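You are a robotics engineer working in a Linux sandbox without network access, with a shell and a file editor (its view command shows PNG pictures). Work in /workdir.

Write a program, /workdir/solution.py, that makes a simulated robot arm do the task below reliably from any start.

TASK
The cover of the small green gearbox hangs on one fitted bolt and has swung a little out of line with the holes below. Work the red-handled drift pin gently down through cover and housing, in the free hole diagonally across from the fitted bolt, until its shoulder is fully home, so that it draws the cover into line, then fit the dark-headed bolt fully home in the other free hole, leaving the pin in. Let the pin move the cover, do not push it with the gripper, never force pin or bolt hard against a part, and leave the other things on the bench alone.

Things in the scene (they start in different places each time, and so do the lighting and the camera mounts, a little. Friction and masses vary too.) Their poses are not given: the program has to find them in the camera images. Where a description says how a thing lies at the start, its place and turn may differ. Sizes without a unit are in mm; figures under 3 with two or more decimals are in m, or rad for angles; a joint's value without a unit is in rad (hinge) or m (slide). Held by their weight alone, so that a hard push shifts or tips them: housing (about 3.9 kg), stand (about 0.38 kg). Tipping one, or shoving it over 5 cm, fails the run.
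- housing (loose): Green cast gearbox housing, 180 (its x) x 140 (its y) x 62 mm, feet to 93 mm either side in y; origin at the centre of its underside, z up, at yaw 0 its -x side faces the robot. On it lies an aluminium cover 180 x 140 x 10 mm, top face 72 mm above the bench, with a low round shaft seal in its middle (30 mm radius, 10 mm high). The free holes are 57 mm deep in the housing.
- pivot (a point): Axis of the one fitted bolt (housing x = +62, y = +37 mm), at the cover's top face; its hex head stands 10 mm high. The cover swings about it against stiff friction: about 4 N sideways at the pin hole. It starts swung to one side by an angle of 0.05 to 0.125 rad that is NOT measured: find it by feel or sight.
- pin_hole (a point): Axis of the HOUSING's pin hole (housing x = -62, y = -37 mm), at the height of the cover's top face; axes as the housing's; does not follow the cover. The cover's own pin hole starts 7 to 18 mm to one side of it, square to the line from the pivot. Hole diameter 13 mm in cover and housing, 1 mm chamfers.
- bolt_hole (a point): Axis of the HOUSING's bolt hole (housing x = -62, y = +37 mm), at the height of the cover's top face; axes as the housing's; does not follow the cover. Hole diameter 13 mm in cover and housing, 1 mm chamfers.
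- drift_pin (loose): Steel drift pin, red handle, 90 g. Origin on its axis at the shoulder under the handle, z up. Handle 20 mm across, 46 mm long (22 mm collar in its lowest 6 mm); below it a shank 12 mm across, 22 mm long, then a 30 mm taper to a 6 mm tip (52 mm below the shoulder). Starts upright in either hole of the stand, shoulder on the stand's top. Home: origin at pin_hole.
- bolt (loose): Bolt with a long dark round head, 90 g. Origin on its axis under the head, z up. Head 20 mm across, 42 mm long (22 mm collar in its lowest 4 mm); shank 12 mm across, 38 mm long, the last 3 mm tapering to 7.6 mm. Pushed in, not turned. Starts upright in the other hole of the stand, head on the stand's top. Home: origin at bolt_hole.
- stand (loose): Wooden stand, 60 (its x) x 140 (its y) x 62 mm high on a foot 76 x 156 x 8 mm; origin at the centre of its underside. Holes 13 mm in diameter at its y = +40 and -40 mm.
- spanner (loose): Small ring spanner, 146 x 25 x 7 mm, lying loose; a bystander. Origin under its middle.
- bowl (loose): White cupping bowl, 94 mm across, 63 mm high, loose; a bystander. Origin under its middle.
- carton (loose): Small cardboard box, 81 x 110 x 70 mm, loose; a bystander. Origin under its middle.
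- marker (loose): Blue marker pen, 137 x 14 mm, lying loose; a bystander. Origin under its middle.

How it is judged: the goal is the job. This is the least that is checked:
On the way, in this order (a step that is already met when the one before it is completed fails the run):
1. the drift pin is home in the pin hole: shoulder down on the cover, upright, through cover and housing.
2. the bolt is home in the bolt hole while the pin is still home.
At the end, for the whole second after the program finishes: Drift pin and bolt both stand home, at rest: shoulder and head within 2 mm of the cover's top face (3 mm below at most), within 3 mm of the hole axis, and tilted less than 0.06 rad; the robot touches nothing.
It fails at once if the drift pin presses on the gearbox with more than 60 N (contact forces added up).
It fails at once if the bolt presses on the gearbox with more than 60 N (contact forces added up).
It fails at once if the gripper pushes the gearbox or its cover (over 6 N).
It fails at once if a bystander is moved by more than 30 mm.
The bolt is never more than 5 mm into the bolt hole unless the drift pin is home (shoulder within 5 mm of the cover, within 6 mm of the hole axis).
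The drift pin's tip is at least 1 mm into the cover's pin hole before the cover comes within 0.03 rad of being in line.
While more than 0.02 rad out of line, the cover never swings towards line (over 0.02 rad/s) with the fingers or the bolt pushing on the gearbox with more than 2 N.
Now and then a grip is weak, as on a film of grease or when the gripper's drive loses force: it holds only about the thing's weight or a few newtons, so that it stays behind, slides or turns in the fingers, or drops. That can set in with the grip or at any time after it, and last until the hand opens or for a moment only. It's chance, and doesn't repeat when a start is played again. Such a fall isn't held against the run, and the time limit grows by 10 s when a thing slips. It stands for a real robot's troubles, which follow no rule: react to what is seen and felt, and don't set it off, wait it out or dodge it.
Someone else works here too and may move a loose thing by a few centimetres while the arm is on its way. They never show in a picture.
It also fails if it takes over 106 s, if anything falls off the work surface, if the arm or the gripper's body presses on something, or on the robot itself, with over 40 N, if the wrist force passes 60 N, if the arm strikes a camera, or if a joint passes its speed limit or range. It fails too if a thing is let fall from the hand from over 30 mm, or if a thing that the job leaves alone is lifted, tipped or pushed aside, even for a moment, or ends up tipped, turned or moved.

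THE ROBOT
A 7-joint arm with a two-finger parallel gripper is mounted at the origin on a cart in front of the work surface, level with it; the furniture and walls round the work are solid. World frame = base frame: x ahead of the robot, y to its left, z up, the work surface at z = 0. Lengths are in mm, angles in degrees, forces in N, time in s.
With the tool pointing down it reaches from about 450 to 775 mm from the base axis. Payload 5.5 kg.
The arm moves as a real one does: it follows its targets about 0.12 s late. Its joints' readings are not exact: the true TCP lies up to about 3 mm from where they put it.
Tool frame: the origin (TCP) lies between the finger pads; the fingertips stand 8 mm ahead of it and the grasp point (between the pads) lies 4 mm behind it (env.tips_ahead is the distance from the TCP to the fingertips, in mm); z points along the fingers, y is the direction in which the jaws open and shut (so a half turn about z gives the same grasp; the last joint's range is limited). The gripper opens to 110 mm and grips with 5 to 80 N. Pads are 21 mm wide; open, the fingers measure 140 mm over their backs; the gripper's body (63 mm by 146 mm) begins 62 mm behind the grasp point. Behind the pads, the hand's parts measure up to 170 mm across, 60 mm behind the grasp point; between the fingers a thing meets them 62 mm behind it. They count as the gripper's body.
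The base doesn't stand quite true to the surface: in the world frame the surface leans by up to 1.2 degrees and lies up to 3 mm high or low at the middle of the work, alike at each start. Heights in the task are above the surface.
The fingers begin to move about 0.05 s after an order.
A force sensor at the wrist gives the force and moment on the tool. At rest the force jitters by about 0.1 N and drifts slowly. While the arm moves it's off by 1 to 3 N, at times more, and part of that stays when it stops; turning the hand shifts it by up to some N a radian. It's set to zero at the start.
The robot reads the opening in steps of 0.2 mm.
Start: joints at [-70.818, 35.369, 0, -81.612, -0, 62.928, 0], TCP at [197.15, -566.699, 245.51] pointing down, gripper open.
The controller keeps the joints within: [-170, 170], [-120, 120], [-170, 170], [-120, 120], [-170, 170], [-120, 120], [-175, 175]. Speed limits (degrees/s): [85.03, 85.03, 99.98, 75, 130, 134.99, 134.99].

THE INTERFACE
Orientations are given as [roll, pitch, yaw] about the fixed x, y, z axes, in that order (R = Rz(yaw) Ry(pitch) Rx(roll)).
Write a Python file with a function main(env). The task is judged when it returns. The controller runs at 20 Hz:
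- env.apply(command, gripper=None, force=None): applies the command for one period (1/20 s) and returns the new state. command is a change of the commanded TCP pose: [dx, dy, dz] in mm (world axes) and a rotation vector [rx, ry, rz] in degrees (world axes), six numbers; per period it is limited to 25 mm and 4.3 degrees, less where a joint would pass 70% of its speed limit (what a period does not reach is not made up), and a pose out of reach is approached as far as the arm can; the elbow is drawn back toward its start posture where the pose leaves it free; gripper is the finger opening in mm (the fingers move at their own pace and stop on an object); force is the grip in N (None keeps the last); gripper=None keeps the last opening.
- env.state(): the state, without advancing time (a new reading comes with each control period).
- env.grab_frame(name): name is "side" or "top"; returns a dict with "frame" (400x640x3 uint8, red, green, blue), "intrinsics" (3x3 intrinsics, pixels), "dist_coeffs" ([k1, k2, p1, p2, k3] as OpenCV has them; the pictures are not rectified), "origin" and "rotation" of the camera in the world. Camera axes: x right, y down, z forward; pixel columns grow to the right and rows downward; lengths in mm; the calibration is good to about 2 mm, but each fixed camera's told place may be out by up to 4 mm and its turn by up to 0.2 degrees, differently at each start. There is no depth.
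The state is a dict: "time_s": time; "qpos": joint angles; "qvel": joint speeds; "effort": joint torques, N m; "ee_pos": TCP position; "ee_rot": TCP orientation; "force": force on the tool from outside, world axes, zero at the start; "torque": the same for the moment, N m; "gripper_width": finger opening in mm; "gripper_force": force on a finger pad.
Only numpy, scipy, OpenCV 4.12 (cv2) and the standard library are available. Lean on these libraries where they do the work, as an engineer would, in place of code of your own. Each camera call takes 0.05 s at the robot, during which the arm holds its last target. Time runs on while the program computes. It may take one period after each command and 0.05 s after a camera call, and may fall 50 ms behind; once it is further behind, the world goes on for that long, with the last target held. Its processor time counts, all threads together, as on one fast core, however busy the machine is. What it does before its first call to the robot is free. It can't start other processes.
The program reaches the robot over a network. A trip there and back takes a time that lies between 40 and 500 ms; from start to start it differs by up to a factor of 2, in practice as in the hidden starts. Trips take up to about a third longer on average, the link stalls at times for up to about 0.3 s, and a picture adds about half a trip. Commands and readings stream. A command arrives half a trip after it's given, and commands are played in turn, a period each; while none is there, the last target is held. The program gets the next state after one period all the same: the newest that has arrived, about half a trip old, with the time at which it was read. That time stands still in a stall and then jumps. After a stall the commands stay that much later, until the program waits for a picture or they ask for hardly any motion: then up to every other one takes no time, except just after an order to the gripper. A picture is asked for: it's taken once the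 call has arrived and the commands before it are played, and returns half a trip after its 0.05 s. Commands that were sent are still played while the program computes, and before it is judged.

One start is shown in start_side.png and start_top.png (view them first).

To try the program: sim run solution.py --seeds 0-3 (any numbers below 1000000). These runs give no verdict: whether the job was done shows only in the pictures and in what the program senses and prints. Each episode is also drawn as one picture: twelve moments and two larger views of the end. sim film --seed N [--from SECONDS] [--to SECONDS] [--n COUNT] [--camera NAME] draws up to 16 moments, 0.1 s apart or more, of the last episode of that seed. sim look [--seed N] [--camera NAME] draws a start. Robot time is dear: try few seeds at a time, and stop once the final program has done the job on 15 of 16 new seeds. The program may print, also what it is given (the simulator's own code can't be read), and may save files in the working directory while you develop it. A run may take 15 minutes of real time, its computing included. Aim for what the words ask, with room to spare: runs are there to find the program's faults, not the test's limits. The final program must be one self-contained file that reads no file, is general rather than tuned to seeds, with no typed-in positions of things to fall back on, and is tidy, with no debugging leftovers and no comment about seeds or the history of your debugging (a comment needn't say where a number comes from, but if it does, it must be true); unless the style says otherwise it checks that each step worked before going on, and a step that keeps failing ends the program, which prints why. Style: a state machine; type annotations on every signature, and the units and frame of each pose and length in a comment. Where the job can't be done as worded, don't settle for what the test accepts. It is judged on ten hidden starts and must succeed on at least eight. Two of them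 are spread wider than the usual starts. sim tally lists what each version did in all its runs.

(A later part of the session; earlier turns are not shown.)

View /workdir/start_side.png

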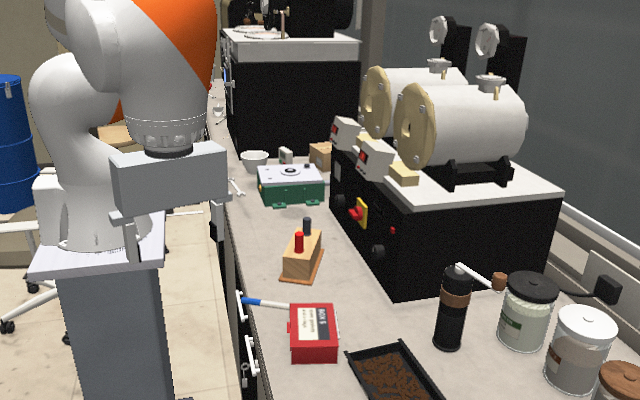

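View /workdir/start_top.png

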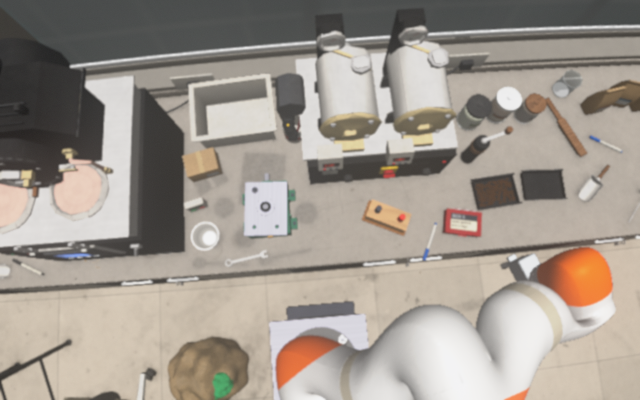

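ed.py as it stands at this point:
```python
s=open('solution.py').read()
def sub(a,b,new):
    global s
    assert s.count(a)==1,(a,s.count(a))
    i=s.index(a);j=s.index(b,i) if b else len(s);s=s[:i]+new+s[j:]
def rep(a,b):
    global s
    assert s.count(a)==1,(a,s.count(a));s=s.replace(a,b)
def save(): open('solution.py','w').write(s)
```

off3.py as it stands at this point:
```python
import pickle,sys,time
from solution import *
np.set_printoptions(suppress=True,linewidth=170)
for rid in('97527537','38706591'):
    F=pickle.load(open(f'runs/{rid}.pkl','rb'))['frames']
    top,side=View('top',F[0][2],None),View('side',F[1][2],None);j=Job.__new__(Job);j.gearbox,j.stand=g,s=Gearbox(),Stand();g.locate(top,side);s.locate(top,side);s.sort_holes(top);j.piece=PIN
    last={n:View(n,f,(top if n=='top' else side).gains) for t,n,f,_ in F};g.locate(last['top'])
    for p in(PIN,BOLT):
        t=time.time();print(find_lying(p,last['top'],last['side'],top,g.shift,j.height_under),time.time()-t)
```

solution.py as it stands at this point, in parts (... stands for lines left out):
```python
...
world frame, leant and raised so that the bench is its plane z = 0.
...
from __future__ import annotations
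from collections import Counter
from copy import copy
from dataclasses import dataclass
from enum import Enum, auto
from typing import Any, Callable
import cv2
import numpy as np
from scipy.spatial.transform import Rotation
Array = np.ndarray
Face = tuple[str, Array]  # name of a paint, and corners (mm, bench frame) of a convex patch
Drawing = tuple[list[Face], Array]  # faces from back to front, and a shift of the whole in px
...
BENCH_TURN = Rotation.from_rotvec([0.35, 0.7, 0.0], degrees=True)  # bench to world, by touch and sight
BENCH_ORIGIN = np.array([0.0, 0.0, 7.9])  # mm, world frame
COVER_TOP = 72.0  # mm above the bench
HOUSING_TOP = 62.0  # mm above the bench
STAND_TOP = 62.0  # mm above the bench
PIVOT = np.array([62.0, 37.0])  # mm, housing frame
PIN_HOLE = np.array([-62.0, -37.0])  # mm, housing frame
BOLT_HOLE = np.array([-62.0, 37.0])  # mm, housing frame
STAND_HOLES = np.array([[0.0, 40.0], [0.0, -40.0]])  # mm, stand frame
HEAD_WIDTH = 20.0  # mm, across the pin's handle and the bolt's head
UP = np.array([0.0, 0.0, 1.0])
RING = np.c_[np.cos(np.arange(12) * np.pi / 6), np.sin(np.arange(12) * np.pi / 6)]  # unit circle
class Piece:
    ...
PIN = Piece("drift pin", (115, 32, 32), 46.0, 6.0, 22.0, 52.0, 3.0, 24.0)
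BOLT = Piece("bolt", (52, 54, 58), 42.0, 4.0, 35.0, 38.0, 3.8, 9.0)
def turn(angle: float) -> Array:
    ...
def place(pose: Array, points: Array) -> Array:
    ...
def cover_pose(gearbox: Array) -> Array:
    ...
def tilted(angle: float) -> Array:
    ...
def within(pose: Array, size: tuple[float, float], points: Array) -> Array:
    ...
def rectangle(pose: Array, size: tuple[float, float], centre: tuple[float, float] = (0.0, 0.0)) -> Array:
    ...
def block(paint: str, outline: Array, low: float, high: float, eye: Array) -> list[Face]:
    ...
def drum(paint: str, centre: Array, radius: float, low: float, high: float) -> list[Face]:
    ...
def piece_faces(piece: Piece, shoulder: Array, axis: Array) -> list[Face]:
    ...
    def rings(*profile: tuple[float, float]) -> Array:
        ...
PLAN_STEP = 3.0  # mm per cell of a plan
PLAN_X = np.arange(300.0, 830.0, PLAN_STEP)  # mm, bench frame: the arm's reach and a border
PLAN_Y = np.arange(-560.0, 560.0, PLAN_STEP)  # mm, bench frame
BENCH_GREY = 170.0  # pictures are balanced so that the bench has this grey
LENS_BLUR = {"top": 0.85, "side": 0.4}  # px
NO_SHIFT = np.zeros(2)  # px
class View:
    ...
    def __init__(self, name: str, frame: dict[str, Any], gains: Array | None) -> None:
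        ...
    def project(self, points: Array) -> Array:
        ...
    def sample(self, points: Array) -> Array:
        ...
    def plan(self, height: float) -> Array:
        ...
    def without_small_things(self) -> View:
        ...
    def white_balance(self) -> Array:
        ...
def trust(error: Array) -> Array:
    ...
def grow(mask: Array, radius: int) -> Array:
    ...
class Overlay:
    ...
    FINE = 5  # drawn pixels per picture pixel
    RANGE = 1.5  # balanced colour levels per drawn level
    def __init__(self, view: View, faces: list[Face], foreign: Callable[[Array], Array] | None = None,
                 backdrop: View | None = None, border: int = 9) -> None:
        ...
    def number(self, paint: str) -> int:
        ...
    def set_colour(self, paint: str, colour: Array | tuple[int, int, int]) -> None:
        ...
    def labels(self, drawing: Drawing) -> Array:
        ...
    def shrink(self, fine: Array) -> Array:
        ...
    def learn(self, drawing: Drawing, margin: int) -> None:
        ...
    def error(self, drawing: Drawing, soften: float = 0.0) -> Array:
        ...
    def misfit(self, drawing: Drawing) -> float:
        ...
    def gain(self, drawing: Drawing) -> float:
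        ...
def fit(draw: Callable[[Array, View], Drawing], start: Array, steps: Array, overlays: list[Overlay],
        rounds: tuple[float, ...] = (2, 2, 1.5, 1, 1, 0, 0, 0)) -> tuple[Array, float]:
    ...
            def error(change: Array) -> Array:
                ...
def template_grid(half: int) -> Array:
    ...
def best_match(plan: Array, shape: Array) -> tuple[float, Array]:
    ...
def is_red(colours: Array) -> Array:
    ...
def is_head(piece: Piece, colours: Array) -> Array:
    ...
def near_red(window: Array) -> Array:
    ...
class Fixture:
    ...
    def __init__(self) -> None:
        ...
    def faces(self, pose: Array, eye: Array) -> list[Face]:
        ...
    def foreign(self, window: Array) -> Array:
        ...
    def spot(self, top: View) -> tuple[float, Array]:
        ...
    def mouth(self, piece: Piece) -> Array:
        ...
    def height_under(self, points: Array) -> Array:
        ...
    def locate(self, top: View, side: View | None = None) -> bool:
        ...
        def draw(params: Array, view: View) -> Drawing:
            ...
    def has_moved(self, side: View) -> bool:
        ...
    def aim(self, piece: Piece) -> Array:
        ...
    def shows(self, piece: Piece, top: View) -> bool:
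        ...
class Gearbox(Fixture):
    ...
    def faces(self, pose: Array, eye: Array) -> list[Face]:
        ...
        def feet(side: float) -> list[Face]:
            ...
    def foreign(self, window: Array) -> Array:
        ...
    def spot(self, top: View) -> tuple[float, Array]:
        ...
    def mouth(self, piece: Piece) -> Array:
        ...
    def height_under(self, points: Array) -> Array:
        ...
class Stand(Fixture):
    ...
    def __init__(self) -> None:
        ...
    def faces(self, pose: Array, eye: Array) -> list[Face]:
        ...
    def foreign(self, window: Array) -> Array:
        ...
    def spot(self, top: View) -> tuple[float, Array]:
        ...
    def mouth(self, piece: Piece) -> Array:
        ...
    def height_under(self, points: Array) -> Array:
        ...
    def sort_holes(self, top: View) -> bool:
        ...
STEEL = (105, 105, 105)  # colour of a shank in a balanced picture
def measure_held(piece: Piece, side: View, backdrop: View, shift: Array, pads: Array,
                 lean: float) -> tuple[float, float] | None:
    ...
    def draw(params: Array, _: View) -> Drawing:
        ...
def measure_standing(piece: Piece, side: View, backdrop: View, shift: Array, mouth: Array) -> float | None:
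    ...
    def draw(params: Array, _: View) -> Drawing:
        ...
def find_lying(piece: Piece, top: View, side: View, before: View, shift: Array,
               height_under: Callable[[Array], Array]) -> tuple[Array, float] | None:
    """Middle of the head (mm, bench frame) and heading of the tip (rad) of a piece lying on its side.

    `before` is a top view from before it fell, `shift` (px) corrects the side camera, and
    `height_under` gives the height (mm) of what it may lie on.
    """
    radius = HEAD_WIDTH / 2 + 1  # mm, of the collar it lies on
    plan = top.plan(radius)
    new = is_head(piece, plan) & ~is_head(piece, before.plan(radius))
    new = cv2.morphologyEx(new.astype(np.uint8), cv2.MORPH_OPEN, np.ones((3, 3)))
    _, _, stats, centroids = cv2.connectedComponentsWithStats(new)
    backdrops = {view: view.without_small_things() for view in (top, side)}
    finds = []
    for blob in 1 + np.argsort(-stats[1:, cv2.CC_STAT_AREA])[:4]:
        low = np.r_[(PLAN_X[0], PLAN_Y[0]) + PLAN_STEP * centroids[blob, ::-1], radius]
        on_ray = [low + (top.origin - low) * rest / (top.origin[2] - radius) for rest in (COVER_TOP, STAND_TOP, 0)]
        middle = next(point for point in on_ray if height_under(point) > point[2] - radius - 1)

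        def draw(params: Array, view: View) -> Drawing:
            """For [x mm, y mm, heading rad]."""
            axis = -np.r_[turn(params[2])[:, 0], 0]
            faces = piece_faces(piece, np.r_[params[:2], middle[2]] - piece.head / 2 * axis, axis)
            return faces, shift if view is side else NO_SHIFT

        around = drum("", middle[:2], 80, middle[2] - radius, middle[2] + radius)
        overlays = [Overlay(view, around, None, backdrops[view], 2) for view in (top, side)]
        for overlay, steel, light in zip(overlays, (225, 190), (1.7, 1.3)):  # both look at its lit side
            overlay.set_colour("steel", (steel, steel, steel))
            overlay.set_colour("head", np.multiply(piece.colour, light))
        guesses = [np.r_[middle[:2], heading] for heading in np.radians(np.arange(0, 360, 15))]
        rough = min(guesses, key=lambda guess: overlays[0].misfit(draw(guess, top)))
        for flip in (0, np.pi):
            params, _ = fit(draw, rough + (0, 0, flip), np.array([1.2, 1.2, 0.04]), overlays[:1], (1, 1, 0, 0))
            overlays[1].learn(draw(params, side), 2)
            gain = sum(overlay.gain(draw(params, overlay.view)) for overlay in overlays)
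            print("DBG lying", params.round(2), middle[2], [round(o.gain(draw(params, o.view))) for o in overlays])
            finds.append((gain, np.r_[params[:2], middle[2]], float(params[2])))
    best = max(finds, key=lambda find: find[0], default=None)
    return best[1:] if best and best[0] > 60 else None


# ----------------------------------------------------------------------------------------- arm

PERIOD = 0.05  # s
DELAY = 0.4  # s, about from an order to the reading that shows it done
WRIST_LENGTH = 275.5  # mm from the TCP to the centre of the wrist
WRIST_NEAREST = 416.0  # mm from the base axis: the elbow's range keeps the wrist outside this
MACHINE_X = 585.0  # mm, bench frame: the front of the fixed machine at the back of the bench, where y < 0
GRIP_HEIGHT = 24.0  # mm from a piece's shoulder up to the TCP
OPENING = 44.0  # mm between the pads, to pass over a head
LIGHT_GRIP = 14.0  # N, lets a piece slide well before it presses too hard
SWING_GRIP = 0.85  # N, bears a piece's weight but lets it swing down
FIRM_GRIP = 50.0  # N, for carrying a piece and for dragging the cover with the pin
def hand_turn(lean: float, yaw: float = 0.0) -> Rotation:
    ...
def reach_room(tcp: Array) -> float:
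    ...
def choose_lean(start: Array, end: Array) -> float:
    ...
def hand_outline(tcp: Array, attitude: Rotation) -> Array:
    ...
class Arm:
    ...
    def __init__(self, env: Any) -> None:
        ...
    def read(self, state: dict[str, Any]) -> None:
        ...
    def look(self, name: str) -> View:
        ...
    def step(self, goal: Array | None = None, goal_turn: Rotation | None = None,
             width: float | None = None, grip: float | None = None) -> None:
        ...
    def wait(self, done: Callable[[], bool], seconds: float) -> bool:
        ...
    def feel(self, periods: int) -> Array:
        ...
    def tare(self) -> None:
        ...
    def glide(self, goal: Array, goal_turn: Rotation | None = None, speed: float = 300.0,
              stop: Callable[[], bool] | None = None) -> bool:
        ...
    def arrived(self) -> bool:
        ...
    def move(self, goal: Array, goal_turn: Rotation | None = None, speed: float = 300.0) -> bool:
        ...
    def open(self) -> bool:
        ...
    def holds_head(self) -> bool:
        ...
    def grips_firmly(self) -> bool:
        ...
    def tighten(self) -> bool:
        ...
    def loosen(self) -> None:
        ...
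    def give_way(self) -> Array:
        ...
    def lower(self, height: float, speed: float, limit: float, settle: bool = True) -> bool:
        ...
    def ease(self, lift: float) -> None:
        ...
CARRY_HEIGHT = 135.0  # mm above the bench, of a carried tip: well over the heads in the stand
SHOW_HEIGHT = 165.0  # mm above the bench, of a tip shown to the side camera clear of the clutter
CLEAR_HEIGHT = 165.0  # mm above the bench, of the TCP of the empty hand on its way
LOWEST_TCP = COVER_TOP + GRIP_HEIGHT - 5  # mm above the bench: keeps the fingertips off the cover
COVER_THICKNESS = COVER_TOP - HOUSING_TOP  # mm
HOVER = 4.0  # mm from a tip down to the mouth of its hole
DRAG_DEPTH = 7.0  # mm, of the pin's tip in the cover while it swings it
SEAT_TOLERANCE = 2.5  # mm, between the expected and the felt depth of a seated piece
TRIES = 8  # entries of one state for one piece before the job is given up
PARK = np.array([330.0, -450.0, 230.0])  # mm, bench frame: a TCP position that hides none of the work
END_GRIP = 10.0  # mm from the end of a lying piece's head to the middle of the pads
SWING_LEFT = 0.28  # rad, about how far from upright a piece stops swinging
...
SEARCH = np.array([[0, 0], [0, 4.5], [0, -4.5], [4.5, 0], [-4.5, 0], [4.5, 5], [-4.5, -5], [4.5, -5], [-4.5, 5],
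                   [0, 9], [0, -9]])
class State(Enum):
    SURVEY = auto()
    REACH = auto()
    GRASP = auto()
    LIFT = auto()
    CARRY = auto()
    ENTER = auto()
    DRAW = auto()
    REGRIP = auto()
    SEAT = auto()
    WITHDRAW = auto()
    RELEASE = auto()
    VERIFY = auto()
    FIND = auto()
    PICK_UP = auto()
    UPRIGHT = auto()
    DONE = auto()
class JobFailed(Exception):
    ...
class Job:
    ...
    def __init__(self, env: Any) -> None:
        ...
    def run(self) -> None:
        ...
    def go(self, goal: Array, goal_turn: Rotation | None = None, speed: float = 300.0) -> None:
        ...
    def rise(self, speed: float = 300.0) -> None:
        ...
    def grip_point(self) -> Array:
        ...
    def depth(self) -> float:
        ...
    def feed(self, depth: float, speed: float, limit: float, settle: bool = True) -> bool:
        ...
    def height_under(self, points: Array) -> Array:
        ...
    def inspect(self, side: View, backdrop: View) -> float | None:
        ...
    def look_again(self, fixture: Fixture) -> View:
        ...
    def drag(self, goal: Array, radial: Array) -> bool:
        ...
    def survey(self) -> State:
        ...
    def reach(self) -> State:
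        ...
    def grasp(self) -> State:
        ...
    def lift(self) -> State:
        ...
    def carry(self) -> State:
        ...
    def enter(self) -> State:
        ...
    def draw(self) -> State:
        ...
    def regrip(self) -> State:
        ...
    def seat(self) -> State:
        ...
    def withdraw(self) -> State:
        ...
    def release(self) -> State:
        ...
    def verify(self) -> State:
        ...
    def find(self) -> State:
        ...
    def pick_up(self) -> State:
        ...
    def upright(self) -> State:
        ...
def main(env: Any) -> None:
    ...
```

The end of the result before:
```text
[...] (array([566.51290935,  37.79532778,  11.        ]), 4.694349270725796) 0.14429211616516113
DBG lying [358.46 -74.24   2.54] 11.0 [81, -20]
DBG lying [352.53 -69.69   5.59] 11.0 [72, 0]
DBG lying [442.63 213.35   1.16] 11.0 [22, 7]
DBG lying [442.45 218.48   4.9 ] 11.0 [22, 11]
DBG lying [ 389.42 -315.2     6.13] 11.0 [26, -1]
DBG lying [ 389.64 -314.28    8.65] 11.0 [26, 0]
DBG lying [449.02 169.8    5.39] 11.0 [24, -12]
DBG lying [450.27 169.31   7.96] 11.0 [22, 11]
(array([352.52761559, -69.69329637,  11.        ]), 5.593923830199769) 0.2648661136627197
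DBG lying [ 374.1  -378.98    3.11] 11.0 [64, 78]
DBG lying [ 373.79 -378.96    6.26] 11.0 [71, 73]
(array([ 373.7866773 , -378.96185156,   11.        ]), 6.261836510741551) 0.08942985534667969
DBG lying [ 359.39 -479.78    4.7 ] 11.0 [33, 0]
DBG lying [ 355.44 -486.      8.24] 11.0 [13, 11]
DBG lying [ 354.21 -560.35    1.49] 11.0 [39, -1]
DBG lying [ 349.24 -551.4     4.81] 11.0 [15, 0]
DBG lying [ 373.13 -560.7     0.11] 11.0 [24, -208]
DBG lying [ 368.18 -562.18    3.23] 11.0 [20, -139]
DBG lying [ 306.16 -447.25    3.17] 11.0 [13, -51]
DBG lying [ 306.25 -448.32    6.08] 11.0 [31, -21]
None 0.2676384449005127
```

```bash
cd /workdir; python3 - <<'E'
from ed import *
sub("        for flip in (0, np.pi):","    best = max(finds",'''        ways = []
        for flip in (0, np.pi):
            params, _ = fit(draw, rough + (0, 0, flip), np.array([1.2, 1.2, 0.04]), overlays[:1], (1, 1, 0, 0))
            shank = 0.0  # pixels that the shank explains: it tells which way the tip points
            for overlay in overlays:
                faces, moved = draw(params, overlay.view)
                overlay.learn((faces, moved), 2)
                shank += overlay.misfit((faces[1:], moved)) - overlay.misfit((faces, moved))
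            ways.append((shank, overlays[0].gain(draw(params, top)), params))
            print("DBG lying", params.round(2), middle[2], round(shank), round(ways[-1][1]))
        _, gain, params = max(ways, key=lambda way: way[0])
        finds.append((gain, np.r_[params[:2], middle[2]], float(params[2])))
''')
rep("best[0] > 60","best[0] > 45")
save()
E
OMP_NUM_THREADS=1 python3 off3.py | grep -v locate
cat > drop.py <<'E'


# ---- test only: lets the piece go once, part way along the carry
_carry=Job.carry
def _drop_carry(self):
    import os
    if not hasattr(self,'_rng'):
        self._rng=np.random.default_rng(int(abs(self.stand.pose[0])*7)%1000);self._which=PIN if self._rng.random()<.5 else BOLT;self._share=self._rng.uniform(*DROP_RANGE)
    if self.piece is self._which:
        self._which=None;a=self.arm;step=a.step;y0=a.goal[1];y1=self.gearbox.mouth(self.piece)[1];n=[0]
        def s(goal=None,goal_turn=None,width=None,grip=None):
            if (a.goal[1]-y0)/(y1-y0)>self._share:
                n[0]+=1
                if n[0]<6: width=22
                else: width=0; a.step=step; print('TEST dropped at',a.goal.round())
            step(goal,goal_turn,width,grip)
        a.step=s
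    return _carry(self)
Job.carry=_drop_carry
E
(cat solution.py; echo "DROP_RANGE=(.3,.6)"; cat drop.py harness.py) > dev.py; sim run dev.py --seeds 2-4 | grep -vE "DBG (shows|moved|closed|touch|hold|seat|drag|draw|standing)|drawn"
```

```text
DBG lying [ 493.31 -203.47    1.48] 11.0 -1 10
DBG lying [ 492.73 -203.68    4.61] 11.0 1 11
DBG lying [566.51  37.8    4.69] 11.0 21 81
DBG lying [566.42  37.39   7.82] 11.0 2 58
(array([566.51290935,  37.79532778,  11.        ]), 4.694349270725796) 0.14802861213684082
DBG lying [358.46 -74.24   2.54] 11.0 5 81
DBG lying [352.53 -69.69   5.59] 11.0 19 72
DBG lying [442.63 213.35   1.16] 11.0 31 22
DBG lying [442.45 218.48   4.9 ] 11.0 17 22
DBG lying [ 389.42 -315.2     6.13] 11.0 17 26
DBG lying [ 389.64 -314.28    8.65] 11.0 2 26
DBG lying [449.02 169.8    5.39] 11.0 28 25
DBG lying [450.27 169.31   7.96] 11.0 32 21
(array([352.52761559, -69.69329637,  11.        ]), 5.593923830199769) 0.2813291549682617
DBG lying [ 374.1  -378.98    3.11] 11.0 4 64
DBG lying [ 373.79 -378.96    6.26] 11.0 6 71
(array([ 373.7866773 , -378.96185156,   11.        ]), 6.261836510741551) 0.09322571754455566
DBG lying [ 359.39 -479.78    4.7 ] 11.0 31 33
DBG lying [ 355.44 -486.      8.24] 11.0 22 14
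DBG lying [ 354.21 -560.35    1.49] 11.0 31 39
DBG lying [ 349.24 -551.4     4.81] 11.0 15 15
DBG lying [ 373.13 -560.7     0.11] 11.0 14 26
DBG lying [ 368.18 -562.18    3.23] 11.0 -19 21
DBG lying [ 306.16 -447.25    3.17] 11.0 -33 13
DBG lying [ 306.25 -448.32    6.08] 11.0 17 31
None 0.28575992584228516
seed 2: ran (59.86 s, 2.02 s of it while the program computed)
  peaks (forces smoothed over 0.04 s; joint_speed as a share of its limit): {'wrist_N': 5.96, 'joint_speed': 0.58}; upsets: ['housing was moved 19 mm at 23.7 s']
  printed:
    run id 25652586
      0.0 s  drift pin: SURVEY
    DBG locate gearbox 0.98 [520.542 198.685  -0.252  -0.071  -1.465  -0.699] 0.081
    DBG locate stand 0.85 [ 477.018 -234.526    0.146   -1.166   -0.586] 0.078
      0.0 s  drift pin: REACH
      6.7 s  drift pin: GRASP
      9.6 s  drift pin: LIFT
     11.1 s  drift pin: CARRY
    TEST dropped at [453.  88. 235.]
     12.8 s  drift pin: FIND
    DBG locate stand 0.87 [ 477.249 -234.429    0.154] 0.031
    DBG locate gearbox 0.98 [520.553 198.476  -0.251  -0.075] 0.046
    DBG lying [357.69  69.24   2.38] 11.0 -7 45
    DBG lying [358.08  69.35   5.47] 11.0 -4 55
     16.4 s  drift pin: PICK_UP
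    DBG pick [347.3  76.6  18. ] -0.8155756769052713 -61.610724268521096 2.5000000000000018
     28.3 s  drift pin: UPRIGHT
    DBG loosen 19.732167115376317 0.0
     33.9 s  drift pin: FIND
    DBG locate stand 0.87 [ 477.201 -234.44     0.154] 0.031
    DBG locate gearbox 0.97 [537.404 189.491  -0.252  -0.075] 0.059
    DBG lying [468.73 239.57   5.05] 83.0 21 63
    DBG lying [469.31 238.57   8.26] 83.0 20 46
     37.4 s  drift pin: PICK_UP
    DBG pick [462.5 249.6  82.5] -1.2308244055698907 0 2.5
     48.3 s  drift pin: UPRIGHT
    DBG loosen 19.74338755900956 0.0
     53.8 s  drift pin: FIND
    DBG locate stand 0.87 [ 477.244 -234.418    0.154] 0.031
    DBG locate gearbox 0.97 [537.08  189.518  -0.252  -0.073] 0.045
    DBG lying [583.62 -27.75   0.16] 11.0 41 79
    DBG lying [582.76 -27.17   3.43] 11.0 11 50
     57.3 s  drift pin: PICK_UP
    DBG pick [568.9 -32.1  14.5] 0.16058979223189462 70 -inf
    Stopped: the drift pin lies where the hand can't get at it.
seed 3: stopped at 106.01 s: out of time (106.01 s, 3.3 s of it while the program computed)
  peaks (forces smoothed over 0.04 s; joint_speed as a share of its limit): {'wrist_N': 33.28, 'joint_speed': 0.65}; upsets: ['housing was moved 25 mm at 19.8 s']
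  printed:
    run id 26445838
      0.0 s  drift pin: SURVEY
    DBG locate gearbox 0.98 [559.133 196.757   0.042  -0.108   0.691   1.277] 0.079
    DBG locate stand 0.87 [ 503.633 -257.848   -0.155    0.472    0.829] 0.095
      0.0 s  drift pin: REACH
      6.2 s  drift pin: GRASP
      8.9 s  drift pin: LIFT
             the grip is weak
      9.8 s  drift pin: REACH
     12.7 s  drift pin: GRASP
             the grip is weak
     15.2 s  drift pin: GRASP
     17.1 s  drift pin: LIFT
     18.5 s  drift pin: CARRY
    DBG held [ 0.   -0.07] [-1.439 -0.031] gain 52
     22.2 s  drift pin: ENTER
             looking for the gearbox again
    DBG locate gearbox 0.97 [546.414 217.851   0.047  -0.113] 0.044
     24.8 s  drift pin: CARRY
    DBG held [0. 0.] [-1.077 -0.014] gain 52
     28.4 s  drift pin: ENTER
    DBG held [0. 0.] [-0.633  0.003] gain 43
    DBG enter [0. 0.] True 6.25 [ 0.1 -0.1 -0. ]
     31.3 s  drift pin: DRAW
     35.0 s  drift pin: SEAT
     40.0 s  drift pin: RELEASE
     41.7 s  drift pin: VERIFY
     41.7 s  bolt: REACH
     47.0 s  bolt: GRASP
     48.8 s  bolt: LIFT
     50.0 s  bolt: CARRY
    TEST dropped at [491. -20. 212.]
     51.5 s  bolt: FIND
    DBG locate stand 0.89 [ 503.622 -257.948   -0.147] 0.044
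    DBG locate gearbox 0.97 [546.569 218.054   0.048  -0.006] 0.047
    DBG lying [ 343.37 -487.64    5.17] 11.0 28 45
    DBG lying [ 344.87 -482.26    8.73] 11.0 12 54
    DBG lying [489.41  14.08   4.72] 11.0 14 76
    DBG lying [489.41  13.39   7.92] 11.0 0 68
    DBG lying [450.58 247.43   1.01] 11.0 26 30
    DBG lying [452.88 245.73   4.81] 11.0 15 23
    DBG lying [451.18 192.97   5.64] 11.0 33 36
    DBG lying [455.   197.67   8.29] 11.0 2 11
     54.4 s  bolt: PICK_UP
    DBG pick [490.1  28.   10.5] -1.5600145656186832 0 2.5
     65.1 s  bolt: UPRIGHT
    DBG loosen 19.77925073496646 0.0
     70.8 s  bolt: FIND
    DBG locate stand 0.89 [ 503.649 -257.943   -0.147] 0.043
    DBG locate gearbox 0.97 [546.523 218.053   0.048  -0.005] 0.048
    DBG lying [ 351.52 -488.05    4.89] 11.0 29 35
    DBG lying [ 358.32 -490.21    8.45] 11.0 13 34
    DBG lying [516.68 346.18   4.26] 11.0 -2 42
    DBG lying [515.81 344.92   7.49] 11.0 8 52
    DBG lying [450.81 248.66   1.  ] 11.0 27 30
    DBG lying [452.79 245.1    4.81] 11.0 15 23
    DBG lying [452.45 195.04   5.58] 11.0 33 36
    DBG lying [453.31 199.89   8.29] 11.0 3 9
     74.8 s  bolt: PICK_UP
    DBG pick [512.7 337.6  10.5] 1.203456857871327 0 2.5
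     83.0 s  bolt: FIND
    DBG locate stand 0.89 [ 503.643 -257.97    -0.146] 0.043
    DBG locate gearbox 0.97 [546.521 218.168   0.046  -0.004] 0.048
    DBG lying [ 349.99 -485.03    5.3 ] 11.0 -2 67
    DBG lying [ 344.54 -478.43    8.35] 11.0 -6 75
    DBG lying [525.71 342.02   4.46] 11.0 -6 44
    DBG lying [525.27 341.13   7.67] 11.0 4 53
    DBG lying [450.4  245.95   1.04] 11.0 17 21
    DBG lying [452.91 245.44   4.83] 11.0 15 23
    DBG lying [451.48 193.4    5.63] 11.0 33 36
    DBG lying [453.39 200.45   8.23] 11.0 2 9
     87.6 s  bolt: PICK_UP
    DBG pick [ 344.8 -472.9   10.5] -0.9856925122807239 0 2.5
     97.0 s  bolt: FIND
    DBG locate stand 0.89 [ 503.629 -257.93    -0.147] 0.043
    DBG locate gearbox 0.97 [546.481 218.153   0.045  -0.004] 0.050
    DBG lying [ 348.99 -486.15    6.22] 11.0 13 81
    DBG lying [ 365.63 -486.91    9.33] 11.0 -37 91
    DBG lying [525.63 342.02   4.45] 11.0 -6 43
    DBG lying [525.41 341.45   7.68] 11.0 4 53
    DBG lying [451.09 245.24   1.07] 11.0 17 21
    DBG lying [452.78 246.35   4.82] 11.0 15 23
    DBG lying [452.71 195.49   5.56] 11.0 33 37
    DBG lying [453.73 199.99   8.29] 11.0 3 10
    100.1 s  bolt: PICK_UP
    DBG pick [ 338.9 -482.6   10.5] -0.0593251699437074 0 2.5
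seed 4: stopped at 106.01 s: out of time (106.01 s, 4.58 s of it while the program computed)
  peaks (forces smoothed over 0.04 s; joint_speed as a share of its limit): {'wrist_N': 21.29, 'joint_speed': 0.47}
  printed:
    run id 26360690
      0.0 s  drift pin: SURVEY
    DBG locate gearbox 0.97 [552.809 110.893   0.008  -0.072   1.187   1.43 ] 0.077
    DBG locate stand 0.88 [ 447.864 -245.541    0.634    2.435    2.293] 0.067
      0.0 s  drift pin: REACH
      6.5 s  drift pin: GRASP
      9.2 s  drift pin: LIFT
     10.7 s  drift pin: CARRY
    DBG held [0. 0.] [-0.565  0.001] gain 63
     14.3 s  drift pin: ENTER
    DBG held [0. 0.] [0.45  0.011] gain 38
    DBG enter [0. 0.] True 6.42 [ 0.3  0.1 -0.1]
     17.5 s  drift pin: DRAW
     20.7 s  drift pin: SEAT
     25.9 s  drift pin: RELEASE
     27.6 s  drift pin: VERIFY
     27.6 s  bolt: REACH
     32.4 s  bolt: GRASP
     34.8 s  bolt: LIFT
     36.0 s  bolt: CARRY
    TEST dropped at [469.  17. 216.]
     37.5 s  bolt: FIND
    DBG locate stand 0.89 [ 447.365 -245.338    0.632] 0.068
    DBG locate gearbox 0.97 [553.006 110.659   0.011  -0.008] 0.050
    DBG lying [ 335.2  -478.85    6.13] 11.0 -8 88
    DBG lying [ 357.49 -479.82    9.26] 11.0 -51 89
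    DBG lying [535.24 -86.01   3.47] 11.0 27 74
    DBG lying [534.17 -86.27   6.61] 11.0 -1 67
    DBG lying [465.93  66.42   1.23] 11.0 14 16
    DBG lying [464.91  70.6    4.85] 11.0 1 10
    DBG lying [ 350.16 -560.66    1.54] 11.0 30 56
    DBG lying [ 350.82 -562.98    4.48] 11.0 20 49
     41.1 s  bolt: PICK_UP
    DBG pick [ 326.7 -480.7   10.5] -0.15246312125110162 0 2.5
     50.2 s  bolt: FIND
    DBG locate stand 0.89 [ 447.56  -245.23     0.634] 0.066
    DBG locate gearbox 0.97 [552.954 110.707   0.01   -0.007] 0.051
    DBG lying [ 337.93 -479.43    6.17] 11.0 -6 87
    DBG lying [ 353.05 -479.85    9.44] 11.0 -11 104
    DBG lying [535.07 -86.04   3.47] 11.0 26 74
    DBG lying [534.05 -86.27   6.61] 11.0 -1 66
    DBG lying [ 340.64 -566.67    1.07] 11.0 29 56
    DBG lying [ 343.03 -564.95    3.59] 11.0 30 44
    DBG lying [ 305.63 -486.4     5.5 ] 11.0 30 63
    DBG lying [ 297.71 -479.62    8.54] 11.0 32 76
     52.5 s  bolt: PICK_UP
    DBG pick [ 329.4 -481.7   10.5] -0.11162119419249006 0 2.5
     61.2 s  bolt: FIND
    DBG locate stand 0.89 [ 447.479 -245.35     0.633] 0.067
    DBG locate gearbox 0.97 [552.999 110.629   0.011  -0.008] 0.050
    DBG lying [ 339.05 -479.6     6.18] 11.0 5 85
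    DBG lying [ 353.07 -479.78    9.43] 11.0 -11 104
    DBG lying [535.11 -86.04   3.47] 11.0 26 74
    DBG lying [534.16 -86.23   6.61] 11.0 -1 66
    DBG lying [ 339.93 -567.4     1.13] 11.0 29 57
    DBG lying [ 339.3  -570.08    4.4 ] 11.0 15 45
    DBG lying [ 304.06 -483.71    5.6 ] 11.0 35 72
    DBG lying [ 299.5  -477.57    8.6 ] 11.0 29 75
     63.6 s  bolt: PICK_UP
    DBG pick [ 330.5 -482.    10.5] -0.1071549221898529 0 2.5
     72.4 s  bolt: FIND
    DBG locate stand 0.89 [ 447.465 -245.348    0.633] 0.067
    DBG locate gearbox 0.97 [552.964 110.697   0.01   -0.007] 0.051
    DBG lying [ 338.44 -479.42    6.17] 11.0 -1 86
    DBG lying [ 353.55 -479.82    9.39] 11.0 -15 106
    DBG lying [535.04 -86.06   3.47] 11.0 26 74
    DBG lying [534.04 -86.24   6.61] 11.0 -1 66
    DBG lying [ 340.26 -567.51    1.13] 11.0 29 57
    DBG lying [ 339.73 -570.07    4.4 ] 11.0 14 45
    DBG lying [ 305.24 -482.03    5.5 ] 11.0 36 73
    DBG lying [ 297.66 -475.72    8.57] 11.0 33 77
     75.0 s  bolt: PICK_UP
    DBG pick [ 329.9 -481.8   10.5] -0.10931182747747403 0 2.5
     84.0 s  bolt: FIND
    DBG locate stand 0.89 [ 447.606 -245.404    0.634] 0.066
    DBG locate gearbox 0.97 [552.95  110.718   0.01   -0.007] 0.051
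    DBG lying [ 337.97 -479.4     6.17] 11.0 -4 87
    DBG lying [ 352.92 -479.87    9.4 ] 11.0 -12 105
    DBG lying [535.11 -86.03   3.47] 11.0 26 74
    DBG lying [534.05 -86.25   6.61] 11.0 -1 66
    DBG lying [ 339.8  -567.31    1.12] 11.0 29 56
    DBG lying [ 339.61 -570.12    4.39] 11.0 14 45
    DBG lying [ 305.23 -483.8     5.51] 11.0 33 70
    DBG lying [ 298.11 -477.28    8.57] 11.0 32 78
     86.4 s  bolt: PICK_UP
    DBG pick [ 329.4 -481.7   10.5] -0.11167255934417586 0 2.5
     95.2 s  bolt: FIND
    DBG locate stand 0.89 [ 447.492 -245.344    0.633] 0.066
    DBG locate gearbox 0.97 [553.013 110.648   0.011  -0.008] 0.051
    DBG lying [ 339.17 -479.47    6.18] 11.0 6 84
    DBG lying [ 353.63 -479.94    9.4 ] 11.0 -14 104
    DBG lying [535.01 -86.     3.47] 11.0 26 74
    DBG lying [534.06 -86.25   6.61] 11.0 -1 66
    DBG lying [ 340.09 -567.49    1.13] 11.0 29 57
    DBG lying [ 339.56 -570.25    4.4 ] 11.0 15 46
    DBG lying [ 305.55 -482.84    5.49] 11.0 34 71
    DBG lying [ 298.04 -477.54    8.56] 11.0 33 78
     97.7 s  bolt: PICK_UP
    DBG pick [ 330.6 -481.8   10.5] -0.10806934179946559 0 2.5
3 run
```

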